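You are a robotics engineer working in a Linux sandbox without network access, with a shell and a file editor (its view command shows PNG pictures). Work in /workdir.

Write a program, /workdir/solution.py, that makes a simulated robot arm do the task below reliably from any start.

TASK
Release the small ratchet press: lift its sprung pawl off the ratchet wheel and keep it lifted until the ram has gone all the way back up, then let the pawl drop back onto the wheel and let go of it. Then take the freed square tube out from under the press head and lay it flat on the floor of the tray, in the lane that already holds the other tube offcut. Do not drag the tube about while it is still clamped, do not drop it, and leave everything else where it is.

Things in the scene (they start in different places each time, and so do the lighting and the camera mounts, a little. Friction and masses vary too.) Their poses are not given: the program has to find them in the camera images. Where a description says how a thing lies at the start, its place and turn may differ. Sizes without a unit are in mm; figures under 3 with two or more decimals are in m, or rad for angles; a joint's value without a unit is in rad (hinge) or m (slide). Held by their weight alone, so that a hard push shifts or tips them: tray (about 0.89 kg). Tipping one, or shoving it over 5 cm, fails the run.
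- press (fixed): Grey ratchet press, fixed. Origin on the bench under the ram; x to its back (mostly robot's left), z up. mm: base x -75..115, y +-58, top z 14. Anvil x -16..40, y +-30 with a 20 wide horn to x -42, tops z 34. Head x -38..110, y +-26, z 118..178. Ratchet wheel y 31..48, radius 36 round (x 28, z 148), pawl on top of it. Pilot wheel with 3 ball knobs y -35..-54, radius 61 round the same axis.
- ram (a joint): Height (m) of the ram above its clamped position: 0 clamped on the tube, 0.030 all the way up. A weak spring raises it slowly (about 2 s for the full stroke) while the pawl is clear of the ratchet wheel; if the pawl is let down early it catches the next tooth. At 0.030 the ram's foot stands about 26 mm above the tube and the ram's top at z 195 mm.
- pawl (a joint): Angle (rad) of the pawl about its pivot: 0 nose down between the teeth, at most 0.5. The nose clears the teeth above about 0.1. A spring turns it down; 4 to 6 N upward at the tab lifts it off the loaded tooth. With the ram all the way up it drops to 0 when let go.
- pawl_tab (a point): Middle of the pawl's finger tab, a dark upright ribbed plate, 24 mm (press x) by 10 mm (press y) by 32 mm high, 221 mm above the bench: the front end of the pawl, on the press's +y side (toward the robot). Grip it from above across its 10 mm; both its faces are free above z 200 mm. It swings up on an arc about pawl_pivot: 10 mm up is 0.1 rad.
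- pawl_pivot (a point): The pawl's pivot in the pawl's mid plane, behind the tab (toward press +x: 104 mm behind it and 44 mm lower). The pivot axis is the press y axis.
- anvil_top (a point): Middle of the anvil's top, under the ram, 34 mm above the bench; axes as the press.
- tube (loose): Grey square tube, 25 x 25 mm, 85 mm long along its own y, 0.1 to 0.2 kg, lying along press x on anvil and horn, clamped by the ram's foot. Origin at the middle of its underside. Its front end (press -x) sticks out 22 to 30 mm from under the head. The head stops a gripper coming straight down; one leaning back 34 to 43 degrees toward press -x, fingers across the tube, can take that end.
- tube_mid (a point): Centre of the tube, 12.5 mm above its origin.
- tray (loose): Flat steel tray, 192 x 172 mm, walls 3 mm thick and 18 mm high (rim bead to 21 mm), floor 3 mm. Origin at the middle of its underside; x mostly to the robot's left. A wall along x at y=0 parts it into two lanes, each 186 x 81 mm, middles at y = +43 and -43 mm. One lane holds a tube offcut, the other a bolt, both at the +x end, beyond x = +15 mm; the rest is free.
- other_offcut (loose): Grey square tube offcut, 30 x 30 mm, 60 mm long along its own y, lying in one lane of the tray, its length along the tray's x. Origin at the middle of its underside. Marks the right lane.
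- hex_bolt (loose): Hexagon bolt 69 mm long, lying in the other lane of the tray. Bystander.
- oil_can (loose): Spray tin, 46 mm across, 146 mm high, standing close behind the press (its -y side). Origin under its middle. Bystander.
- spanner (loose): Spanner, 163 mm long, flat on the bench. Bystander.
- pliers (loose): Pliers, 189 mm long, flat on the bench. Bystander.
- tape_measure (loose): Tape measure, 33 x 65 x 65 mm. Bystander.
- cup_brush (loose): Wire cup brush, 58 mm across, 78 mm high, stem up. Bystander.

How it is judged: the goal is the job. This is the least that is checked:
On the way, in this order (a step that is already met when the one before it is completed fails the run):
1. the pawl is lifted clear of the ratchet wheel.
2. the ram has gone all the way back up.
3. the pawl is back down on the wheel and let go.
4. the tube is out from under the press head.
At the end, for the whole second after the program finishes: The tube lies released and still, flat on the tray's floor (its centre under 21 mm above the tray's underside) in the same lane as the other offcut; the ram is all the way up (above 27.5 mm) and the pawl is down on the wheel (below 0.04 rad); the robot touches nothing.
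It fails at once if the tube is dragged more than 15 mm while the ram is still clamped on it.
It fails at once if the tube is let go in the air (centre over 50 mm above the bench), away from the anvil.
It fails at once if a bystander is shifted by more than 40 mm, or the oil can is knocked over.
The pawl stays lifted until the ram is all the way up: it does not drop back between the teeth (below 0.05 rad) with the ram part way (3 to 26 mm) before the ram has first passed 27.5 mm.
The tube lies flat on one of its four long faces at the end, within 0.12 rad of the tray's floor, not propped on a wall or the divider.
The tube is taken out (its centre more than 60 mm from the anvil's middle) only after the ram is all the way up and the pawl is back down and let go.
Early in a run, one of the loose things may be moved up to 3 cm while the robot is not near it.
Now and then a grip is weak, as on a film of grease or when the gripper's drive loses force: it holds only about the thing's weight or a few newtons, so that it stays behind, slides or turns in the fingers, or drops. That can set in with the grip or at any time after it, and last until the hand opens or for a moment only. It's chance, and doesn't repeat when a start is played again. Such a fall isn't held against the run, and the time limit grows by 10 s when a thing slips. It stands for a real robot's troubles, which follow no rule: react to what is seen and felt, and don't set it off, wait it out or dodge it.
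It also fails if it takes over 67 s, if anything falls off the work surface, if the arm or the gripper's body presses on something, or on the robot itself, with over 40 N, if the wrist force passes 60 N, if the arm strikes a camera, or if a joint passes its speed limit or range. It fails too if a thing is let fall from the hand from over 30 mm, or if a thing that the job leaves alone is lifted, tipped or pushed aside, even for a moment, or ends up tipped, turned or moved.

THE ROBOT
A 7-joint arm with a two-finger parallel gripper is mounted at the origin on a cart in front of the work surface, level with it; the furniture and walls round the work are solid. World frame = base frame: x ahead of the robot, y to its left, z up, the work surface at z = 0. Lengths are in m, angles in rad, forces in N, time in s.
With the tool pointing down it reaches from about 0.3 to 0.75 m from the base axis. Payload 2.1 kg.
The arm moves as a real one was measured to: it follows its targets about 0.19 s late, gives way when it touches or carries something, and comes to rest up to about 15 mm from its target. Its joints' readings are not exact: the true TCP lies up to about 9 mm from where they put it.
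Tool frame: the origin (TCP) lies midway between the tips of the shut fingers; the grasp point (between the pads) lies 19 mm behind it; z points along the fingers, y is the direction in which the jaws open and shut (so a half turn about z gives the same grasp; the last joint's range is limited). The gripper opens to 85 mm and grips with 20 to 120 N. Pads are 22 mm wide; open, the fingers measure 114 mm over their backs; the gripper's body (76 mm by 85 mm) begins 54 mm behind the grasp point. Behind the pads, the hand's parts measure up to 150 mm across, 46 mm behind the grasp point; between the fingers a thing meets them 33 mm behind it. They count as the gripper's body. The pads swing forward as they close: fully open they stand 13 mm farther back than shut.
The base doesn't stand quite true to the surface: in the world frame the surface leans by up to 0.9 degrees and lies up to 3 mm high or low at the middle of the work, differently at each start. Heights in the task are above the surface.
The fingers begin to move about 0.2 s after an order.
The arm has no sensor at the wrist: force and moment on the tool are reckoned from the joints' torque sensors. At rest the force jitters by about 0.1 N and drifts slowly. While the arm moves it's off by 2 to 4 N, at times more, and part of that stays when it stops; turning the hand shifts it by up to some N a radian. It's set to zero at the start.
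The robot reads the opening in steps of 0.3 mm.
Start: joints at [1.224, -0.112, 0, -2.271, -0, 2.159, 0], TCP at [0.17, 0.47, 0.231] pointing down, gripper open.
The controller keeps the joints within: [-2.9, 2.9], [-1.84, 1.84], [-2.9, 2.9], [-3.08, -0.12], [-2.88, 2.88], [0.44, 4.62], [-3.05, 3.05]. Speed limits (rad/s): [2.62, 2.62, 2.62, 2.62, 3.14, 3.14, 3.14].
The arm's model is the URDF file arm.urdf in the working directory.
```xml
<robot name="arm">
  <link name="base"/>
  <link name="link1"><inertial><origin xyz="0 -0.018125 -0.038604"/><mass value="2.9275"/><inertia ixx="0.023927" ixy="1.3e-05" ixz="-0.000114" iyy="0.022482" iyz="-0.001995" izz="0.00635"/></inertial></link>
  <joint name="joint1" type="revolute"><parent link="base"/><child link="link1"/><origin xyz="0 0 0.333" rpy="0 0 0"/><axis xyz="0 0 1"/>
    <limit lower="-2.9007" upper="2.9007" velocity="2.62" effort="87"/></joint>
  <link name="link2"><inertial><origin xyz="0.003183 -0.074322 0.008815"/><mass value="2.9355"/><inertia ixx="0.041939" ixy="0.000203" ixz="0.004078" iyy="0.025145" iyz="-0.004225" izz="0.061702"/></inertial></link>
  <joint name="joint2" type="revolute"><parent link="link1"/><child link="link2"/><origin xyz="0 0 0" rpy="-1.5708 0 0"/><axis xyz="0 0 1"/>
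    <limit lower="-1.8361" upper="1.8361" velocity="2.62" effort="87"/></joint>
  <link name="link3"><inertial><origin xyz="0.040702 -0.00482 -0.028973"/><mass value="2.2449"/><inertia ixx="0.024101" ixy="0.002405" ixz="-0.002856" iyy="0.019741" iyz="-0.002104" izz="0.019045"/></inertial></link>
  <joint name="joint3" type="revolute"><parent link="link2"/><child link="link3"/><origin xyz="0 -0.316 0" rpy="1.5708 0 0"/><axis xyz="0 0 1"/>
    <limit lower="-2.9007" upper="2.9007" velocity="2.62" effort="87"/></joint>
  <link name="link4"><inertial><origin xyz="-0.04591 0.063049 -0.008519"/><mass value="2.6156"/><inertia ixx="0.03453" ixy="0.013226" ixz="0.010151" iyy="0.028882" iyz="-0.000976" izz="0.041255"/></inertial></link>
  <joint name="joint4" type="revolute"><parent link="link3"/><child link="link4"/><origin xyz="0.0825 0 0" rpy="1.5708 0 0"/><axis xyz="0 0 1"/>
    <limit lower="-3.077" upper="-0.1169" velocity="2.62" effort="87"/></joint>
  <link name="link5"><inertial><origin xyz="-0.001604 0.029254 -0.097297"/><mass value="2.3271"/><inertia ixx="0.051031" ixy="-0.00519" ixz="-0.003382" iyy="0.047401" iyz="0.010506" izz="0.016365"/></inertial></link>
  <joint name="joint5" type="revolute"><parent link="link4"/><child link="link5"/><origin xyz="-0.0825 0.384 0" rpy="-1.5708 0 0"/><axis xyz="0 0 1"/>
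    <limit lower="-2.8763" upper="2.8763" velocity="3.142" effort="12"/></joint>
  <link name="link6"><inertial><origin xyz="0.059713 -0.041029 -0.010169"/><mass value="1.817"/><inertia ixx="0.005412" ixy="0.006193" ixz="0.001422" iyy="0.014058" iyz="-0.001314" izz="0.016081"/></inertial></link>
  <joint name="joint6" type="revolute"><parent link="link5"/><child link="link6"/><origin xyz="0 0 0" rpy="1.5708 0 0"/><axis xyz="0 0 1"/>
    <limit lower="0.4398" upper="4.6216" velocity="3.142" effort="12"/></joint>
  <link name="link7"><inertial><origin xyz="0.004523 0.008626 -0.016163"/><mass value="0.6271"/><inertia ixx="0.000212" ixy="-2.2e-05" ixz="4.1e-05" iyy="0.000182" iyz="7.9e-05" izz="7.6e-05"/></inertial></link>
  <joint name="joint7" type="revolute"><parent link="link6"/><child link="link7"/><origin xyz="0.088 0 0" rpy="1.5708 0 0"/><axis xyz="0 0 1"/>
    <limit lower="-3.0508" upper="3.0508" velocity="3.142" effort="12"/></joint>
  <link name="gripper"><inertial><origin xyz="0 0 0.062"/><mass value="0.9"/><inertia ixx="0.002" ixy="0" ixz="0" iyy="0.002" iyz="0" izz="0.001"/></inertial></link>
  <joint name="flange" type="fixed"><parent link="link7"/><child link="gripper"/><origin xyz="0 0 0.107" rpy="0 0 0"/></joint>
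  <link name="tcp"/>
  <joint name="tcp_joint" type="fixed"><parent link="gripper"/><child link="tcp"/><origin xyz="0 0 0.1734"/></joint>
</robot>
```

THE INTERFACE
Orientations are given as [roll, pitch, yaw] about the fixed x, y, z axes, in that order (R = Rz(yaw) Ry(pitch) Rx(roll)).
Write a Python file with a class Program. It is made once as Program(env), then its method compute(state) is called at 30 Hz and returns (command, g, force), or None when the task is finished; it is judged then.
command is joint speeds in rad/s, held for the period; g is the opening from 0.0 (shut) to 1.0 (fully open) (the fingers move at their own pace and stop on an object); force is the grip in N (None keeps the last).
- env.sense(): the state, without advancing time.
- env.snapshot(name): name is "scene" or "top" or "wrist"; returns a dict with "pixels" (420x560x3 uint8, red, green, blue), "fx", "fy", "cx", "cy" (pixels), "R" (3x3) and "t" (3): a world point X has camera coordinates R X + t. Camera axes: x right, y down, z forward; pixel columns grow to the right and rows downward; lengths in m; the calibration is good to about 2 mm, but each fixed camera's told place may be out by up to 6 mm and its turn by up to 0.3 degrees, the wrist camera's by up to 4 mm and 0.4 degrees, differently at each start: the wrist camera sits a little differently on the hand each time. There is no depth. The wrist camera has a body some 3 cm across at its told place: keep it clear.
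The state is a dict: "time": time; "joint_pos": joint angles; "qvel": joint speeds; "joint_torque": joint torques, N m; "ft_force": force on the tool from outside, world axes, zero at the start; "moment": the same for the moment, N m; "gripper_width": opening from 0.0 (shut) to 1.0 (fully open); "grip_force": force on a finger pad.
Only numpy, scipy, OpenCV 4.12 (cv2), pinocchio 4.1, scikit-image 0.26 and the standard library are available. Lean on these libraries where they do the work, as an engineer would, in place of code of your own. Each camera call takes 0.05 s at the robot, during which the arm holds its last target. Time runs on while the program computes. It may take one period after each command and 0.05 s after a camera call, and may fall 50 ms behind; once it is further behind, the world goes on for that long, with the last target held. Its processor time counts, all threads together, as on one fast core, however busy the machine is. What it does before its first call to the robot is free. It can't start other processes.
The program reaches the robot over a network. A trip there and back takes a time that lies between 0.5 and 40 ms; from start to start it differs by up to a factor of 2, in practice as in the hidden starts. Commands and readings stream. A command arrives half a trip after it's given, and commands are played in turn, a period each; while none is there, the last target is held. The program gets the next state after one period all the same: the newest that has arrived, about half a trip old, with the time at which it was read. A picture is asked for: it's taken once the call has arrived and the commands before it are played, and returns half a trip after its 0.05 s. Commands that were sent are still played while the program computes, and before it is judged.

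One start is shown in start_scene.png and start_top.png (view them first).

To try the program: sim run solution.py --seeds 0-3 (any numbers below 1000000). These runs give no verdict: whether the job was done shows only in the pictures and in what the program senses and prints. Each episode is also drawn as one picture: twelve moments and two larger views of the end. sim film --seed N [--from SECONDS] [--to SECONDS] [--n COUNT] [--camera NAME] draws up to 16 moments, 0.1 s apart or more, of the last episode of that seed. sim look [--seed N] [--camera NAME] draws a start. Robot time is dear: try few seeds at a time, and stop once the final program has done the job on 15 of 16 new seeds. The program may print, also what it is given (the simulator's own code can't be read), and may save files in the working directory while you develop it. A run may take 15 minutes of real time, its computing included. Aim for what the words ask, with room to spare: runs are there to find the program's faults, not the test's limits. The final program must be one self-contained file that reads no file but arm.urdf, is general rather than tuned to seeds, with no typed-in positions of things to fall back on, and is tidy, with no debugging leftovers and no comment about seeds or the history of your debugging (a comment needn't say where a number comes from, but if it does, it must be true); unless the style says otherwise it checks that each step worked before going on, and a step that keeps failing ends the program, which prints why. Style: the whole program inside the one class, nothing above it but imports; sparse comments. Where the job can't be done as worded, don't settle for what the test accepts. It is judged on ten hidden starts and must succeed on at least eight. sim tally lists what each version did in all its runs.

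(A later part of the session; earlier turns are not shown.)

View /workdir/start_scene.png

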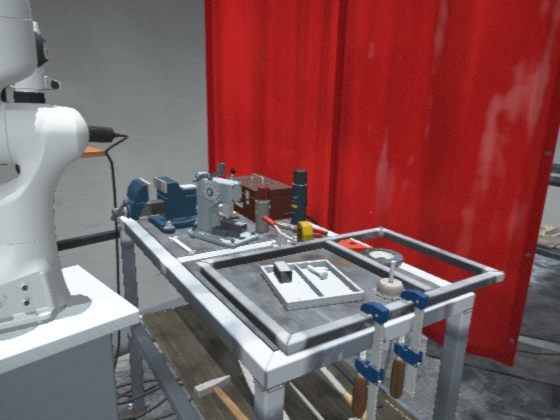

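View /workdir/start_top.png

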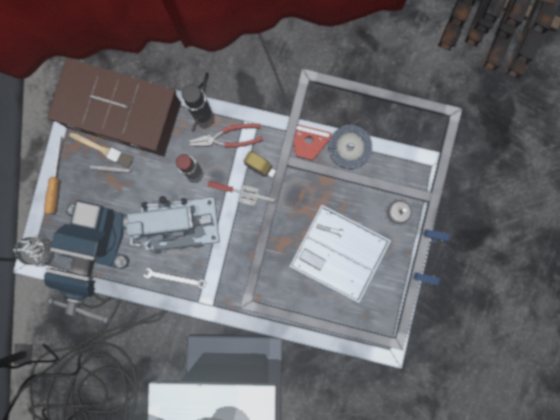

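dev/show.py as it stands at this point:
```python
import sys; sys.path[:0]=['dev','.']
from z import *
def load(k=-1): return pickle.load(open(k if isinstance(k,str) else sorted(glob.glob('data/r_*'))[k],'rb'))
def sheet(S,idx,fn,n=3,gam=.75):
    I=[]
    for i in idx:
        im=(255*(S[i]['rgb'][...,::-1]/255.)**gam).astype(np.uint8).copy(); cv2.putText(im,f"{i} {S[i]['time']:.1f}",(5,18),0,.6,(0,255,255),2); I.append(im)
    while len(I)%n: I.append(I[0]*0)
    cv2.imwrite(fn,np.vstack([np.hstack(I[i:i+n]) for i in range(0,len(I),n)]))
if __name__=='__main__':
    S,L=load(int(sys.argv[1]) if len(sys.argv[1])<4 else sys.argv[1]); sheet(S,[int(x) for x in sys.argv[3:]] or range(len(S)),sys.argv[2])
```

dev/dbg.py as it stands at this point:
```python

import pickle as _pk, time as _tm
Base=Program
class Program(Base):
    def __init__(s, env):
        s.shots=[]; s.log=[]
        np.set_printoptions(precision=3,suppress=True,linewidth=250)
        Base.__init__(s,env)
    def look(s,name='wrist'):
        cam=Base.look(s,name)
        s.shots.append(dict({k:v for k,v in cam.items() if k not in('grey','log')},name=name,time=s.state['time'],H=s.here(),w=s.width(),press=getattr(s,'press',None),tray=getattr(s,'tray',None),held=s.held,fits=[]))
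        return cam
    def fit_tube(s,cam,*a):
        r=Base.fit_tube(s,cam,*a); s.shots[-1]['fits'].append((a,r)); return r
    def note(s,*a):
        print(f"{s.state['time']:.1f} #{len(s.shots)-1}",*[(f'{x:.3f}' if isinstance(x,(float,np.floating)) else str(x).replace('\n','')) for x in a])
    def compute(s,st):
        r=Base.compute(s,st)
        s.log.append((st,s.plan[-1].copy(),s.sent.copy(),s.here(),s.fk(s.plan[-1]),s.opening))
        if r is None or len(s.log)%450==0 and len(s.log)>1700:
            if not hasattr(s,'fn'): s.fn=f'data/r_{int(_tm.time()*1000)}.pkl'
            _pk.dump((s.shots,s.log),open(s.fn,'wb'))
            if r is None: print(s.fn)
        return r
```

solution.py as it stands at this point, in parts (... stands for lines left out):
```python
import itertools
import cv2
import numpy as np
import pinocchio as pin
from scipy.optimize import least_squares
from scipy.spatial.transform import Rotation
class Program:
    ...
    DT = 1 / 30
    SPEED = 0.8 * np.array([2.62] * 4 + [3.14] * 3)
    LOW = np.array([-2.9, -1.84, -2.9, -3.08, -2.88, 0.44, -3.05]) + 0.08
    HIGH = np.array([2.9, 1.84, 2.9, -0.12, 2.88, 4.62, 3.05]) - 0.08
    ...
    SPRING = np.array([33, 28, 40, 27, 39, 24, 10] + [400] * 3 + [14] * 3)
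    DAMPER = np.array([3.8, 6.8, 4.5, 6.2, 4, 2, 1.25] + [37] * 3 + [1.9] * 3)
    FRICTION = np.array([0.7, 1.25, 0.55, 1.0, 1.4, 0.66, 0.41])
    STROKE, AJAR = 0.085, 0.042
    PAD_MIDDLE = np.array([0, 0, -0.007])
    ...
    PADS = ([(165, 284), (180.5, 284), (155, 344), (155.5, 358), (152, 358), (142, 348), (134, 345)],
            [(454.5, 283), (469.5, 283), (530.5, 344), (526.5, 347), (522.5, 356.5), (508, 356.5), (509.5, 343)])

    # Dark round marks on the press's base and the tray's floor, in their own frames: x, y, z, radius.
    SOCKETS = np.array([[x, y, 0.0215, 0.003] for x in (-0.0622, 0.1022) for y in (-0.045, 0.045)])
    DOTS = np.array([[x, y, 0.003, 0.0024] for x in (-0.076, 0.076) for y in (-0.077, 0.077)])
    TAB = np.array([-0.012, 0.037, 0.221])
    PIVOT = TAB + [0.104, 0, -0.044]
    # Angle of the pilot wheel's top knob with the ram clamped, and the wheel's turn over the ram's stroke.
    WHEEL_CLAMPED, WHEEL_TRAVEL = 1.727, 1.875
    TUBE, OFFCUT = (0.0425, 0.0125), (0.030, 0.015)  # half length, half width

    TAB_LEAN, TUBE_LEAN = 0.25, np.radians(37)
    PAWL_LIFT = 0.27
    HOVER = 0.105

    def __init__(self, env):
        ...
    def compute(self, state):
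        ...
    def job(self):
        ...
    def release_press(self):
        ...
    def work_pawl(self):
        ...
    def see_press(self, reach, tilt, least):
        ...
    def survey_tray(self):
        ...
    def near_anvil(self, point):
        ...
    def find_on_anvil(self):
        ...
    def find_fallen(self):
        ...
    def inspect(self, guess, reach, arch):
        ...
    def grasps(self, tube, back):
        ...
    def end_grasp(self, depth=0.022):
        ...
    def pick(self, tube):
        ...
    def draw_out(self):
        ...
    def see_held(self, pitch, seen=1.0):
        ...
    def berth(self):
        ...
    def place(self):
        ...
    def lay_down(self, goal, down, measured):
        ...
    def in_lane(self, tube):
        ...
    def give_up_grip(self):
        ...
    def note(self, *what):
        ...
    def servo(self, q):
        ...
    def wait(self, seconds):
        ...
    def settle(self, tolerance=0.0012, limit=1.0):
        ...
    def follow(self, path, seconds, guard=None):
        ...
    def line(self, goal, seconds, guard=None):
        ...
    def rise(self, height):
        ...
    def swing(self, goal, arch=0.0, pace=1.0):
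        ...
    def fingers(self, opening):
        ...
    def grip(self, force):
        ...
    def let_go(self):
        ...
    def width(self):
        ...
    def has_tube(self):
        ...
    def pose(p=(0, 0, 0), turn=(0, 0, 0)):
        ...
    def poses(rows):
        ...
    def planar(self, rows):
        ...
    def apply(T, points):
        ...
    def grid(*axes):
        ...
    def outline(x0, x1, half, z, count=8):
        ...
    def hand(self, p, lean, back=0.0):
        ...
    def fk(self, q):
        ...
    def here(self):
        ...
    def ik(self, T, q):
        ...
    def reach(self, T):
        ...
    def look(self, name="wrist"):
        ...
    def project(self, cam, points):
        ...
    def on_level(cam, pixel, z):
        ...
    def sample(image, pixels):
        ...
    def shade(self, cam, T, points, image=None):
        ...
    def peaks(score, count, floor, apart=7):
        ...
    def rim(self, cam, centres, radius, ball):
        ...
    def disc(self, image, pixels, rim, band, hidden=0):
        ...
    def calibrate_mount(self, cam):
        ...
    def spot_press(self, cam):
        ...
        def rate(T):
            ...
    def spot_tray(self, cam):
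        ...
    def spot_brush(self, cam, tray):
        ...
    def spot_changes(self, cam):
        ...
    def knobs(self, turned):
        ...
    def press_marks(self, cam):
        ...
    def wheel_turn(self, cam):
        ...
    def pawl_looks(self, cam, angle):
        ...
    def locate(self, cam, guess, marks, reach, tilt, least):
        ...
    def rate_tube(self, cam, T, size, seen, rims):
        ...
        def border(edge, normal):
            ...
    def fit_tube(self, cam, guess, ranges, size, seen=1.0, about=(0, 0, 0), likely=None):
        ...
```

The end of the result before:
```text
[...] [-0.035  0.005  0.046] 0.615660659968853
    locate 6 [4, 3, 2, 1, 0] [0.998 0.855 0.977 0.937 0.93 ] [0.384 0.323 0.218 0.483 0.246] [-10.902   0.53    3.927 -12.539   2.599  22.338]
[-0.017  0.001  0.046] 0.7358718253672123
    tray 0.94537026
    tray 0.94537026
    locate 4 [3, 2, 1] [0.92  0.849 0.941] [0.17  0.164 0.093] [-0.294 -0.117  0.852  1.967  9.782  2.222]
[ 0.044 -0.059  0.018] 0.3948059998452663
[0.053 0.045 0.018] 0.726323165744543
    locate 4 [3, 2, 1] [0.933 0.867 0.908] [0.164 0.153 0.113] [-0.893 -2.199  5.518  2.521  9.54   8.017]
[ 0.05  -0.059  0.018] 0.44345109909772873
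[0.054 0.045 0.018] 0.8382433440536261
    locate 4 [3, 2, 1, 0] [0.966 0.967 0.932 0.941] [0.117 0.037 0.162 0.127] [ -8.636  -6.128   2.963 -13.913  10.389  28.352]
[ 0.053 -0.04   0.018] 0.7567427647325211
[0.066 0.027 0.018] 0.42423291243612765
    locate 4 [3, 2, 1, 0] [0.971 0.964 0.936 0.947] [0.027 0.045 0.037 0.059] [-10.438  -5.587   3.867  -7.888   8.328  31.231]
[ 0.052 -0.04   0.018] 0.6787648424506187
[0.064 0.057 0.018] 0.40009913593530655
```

```bash
cd /workdir; sed -i 's/= 1.727, 1.875/= 1.727, 1.92/' solution.py; cat > dev/go.sh <<'E'
cat solution.py dev/dbg.py $2 > dev/run.py; sim run dev/run.py --seeds $1
E
bash dev/go.sh 2
```

```text
seed 2: stopped at 17.86 s: the program stopped with an error, or used up its computing time (17.86 s, 0.28 s of it while the program computed)
  peaks (forces smoothed over 0.04 s; joint_speed as a share of its limit): {'wrist_N': 5.05, 'joint_speed': 0.45}
  printed:
    Traceback (most recent call last):
      File "/workdir/dev/run.py", line 802, in compute
        r=Base.compute(s,st)
      File "/workdir/dev/run.py", line 67, in compute
        return self.servo(next(self.steps)), self.opening / self.STROKE, self.force
                          ~~~~^^^^^^^^^^^^
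      File "/workdir/dev/run.py", line 88, in job
        tube = yield from self.find_on_anvil()
               ^^^^^^^^^^^^^^^^^^^^^^^^^^^^^^^
      File "/workdir/dev/run.py", line 194, in find_on_anvil
        tube, score = self.fit_tube(cam, self.press @ self.pose((-0.027, 0, 0.0465)), (0.016, 0.012, 0, 0, 0, 0.2),
                      ~~~~~~~~~~~~~^^^^^^^^^^^^^^^^^^^^^^^^^^^^^^^^^^^^^^^^^^^^^^^^^^^^^^^^^^^^^^^^^^^^^^^^^^^^^^^^
    TypeError: Program.fit_tube() got an unexpected keyword argument 'seen'
    0.0 #0 press 2.067
    0.0 #0 tray 0.902
    2.8 #2 locate 6 [5, 4, 3, 1, 0] [0.993 0.999 0.998 0.938 0.916] [0.042 0.194 0.083 0.096 0.246] [-12.878   3.297   2.672 -21.277  12.904  12.121]
    4.2 #3 locate 5 [4, 2, 0] [0.811 0.998 0.911] [0.073 0.016 0.015] [ 2.426 -2.262  3.987 -2.308 -2.603  2.803]
    4.2 #3 wheel0 0.004
    9.2 #11 turns [0.848 1.172 1.424 1.652 1.888 1.964 1.96  1.956]
    12.4 #12 pawl 0.010 1.920 0.843
    12.4 #13 tray 0.868
    12.4 #13 brush 0.795
    14.6 #14 locate 4 [3, 2, 1, 0] [0.957 0.954 0.964 0.961] [0.076 0.073 0.026 0.037] [-12.143   5.344  -7.967 -12.634  11.611  33.833]
    14.6 #14 offcut [ 0.052 -0.045  0.018] 0.760 0.395 brush [-0.125 -0.097  0.02 ]
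    16.6 #15 locate 6 [5, 1] [0.997 0.968] [0.01  0.008] [-0.019  6.45  -4.796 -0.512 -0.589 -1.972]
    17.8 #16 locate 6 [5, 1] [0.997 0.944] [0.008 0.007] [ 1.626 -0.295  0.881 -0.448  0.218  2.785]
seed 2 drawn, picture: /workdir/pics/film_5_2.png
1 run
```

```bash
cd /workdir; python3 - <<'E'
s=open('dev/dbg.py').read()
s=s.replace("def fit_tube(s,cam,*a):","def fit_tube(s,cam,*a,**k):").replace("Base.fit_tube(s,cam,*a); s.shots[-1]['fits'].append((a,r))","Base.fit_tube(s,cam,*a,**k); s.shots[-1]['fits'].append((a+tuple(k.values()),r))")
s=s.replace("        r=Base.compute(s,st)\n","        try: r=Base.compute(s,st)\n        except Exception:\n            import traceback; print(traceback.format_exc()); r=None\n")
open('dev/dbg.py','w').write(s)
E
bash dev/go.sh 2; python3 dev/show.py -1 m.png 2 3 12 13 14 15 16 17 18 19
```

View /workdir/m.png

```text
seed 2: ran (38.69 s, 0.42 s of it while the program computed)
  peaks (forces smoothed over 0.04 s; joint_speed as a share of its limit): {'wrist_N': 5.12, 'joint_speed': 0.45}
  printed:
    0.0 #0 press 2.067
    0.0 #0 tray 0.902
    2.8 #2 locate 6 [5, 4, 3, 1, 0] [0.992 0.999 0.998 0.931 0.905] [0.073 0.136 0.049 0.179 0.128] [-12.965   3.306   2.942 -21.758  12.708  12.299]
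    4.3 #3 locate 5 [4, 2, 0] [0.812 0.998 0.897] [0.06  0.013 0.01 ] [ 2.614 -2.301  3.637 -1.4   -2.521  2.399]
    4.3 #3 wheel0 0.004
    9.2 #11 turns [0.848 1.14  1.424 1.644 1.88  1.964 1.96  1.956]
    12.5 #12 pawl 0.010 1.912 0.828
    12.5 #13 tray 0.869
    12.5 #13 brush 0.798
    14.6 #14 locate 4 [3, 2, 1, 0] [0.951 0.953 0.969 0.959] [0.07  0.059 0.033 0.036] [-15.123   4.469  -7.588 -14.979  13.072  33.839]
    14.6 #14 offcut [ 0.052 -0.045  0.018] 0.788 0.376 brush [-0.128 -0.097  0.02 ]
    16.7 #15 locate 6 [5, 1] [0.998 0.966] [0.01  0.007] [-0.301  6.457 -4.566 -0.439 -0.528 -1.848]
    17.8 #16 locate 6 [5, 1] [0.997 0.931] [0.007 0.005] [ 1.662 -0.335  0.862 -0.337  0.137  1.957]
    17.8 #16 anvil [[ 0.998 -0.069 -0.    -0.02 ] [ 0.069  0.998  0.     0.003] [-0.    -0.     1.     0.046]] 0.859
    21.2 #17 held [[  0.738  -1.101 -10.439] [  1.679  -0.98  -12.629]] 0.839
    The tube stayed behind.
    24.4 #18 locate 6 [5, 1] [0.999 0.959] [0.002 0.002] [-1.381  0.379 -0.826  0.358 -0.166 -2.857]
    25.6 #19 locate 6 [5, 1] [0.998 0.941] [0.006 0.008] [ 1.614 -0.455  0.527 -0.426  0.116  2.154]
    25.6 #19 anvil [[ 0.998 -0.059 -0.    -0.022] [ 0.059  0.998 -0.     0.004] [ 0.     0.     1.     0.047]] 0.856
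    28.9 #20 held [[ 2.055 -9.838  0.191] [ 2.464 -9.902 -3.204]] 0.776
    30.6 #20 berth [-0.028 -0.049 -0.4  ] 0.005 0.011
    32.1 #21 held [[ 2.681  1.662 -7.415] [ 1.32   1.918  3.481]] 0.875
    The tube has moved in the fingers.
    34.4 #21 guard 0.611 [-1.43  -1.585 -1.329 -1.321 -1.363 -1.35  -1.244 -1.475 -1.53  -1.518 -1.459 -1.472 -1.626 -1.632 -2.134 -1.887  8.244 -1.421  1.21   0.56   2.733  2.754]
    37.2 #22 placed [[ 0.919  0.392 -0.029 -0.028] [-0.392  0.92   0.012 -0.053] [ 0.032  0.     1.     0.015]] 0.742
    Done at 37.2 s.
    data/r_1799222678137.pkl
seed 2 drawn, picture: /workdir/pics/film_6_2.png
1 run
```

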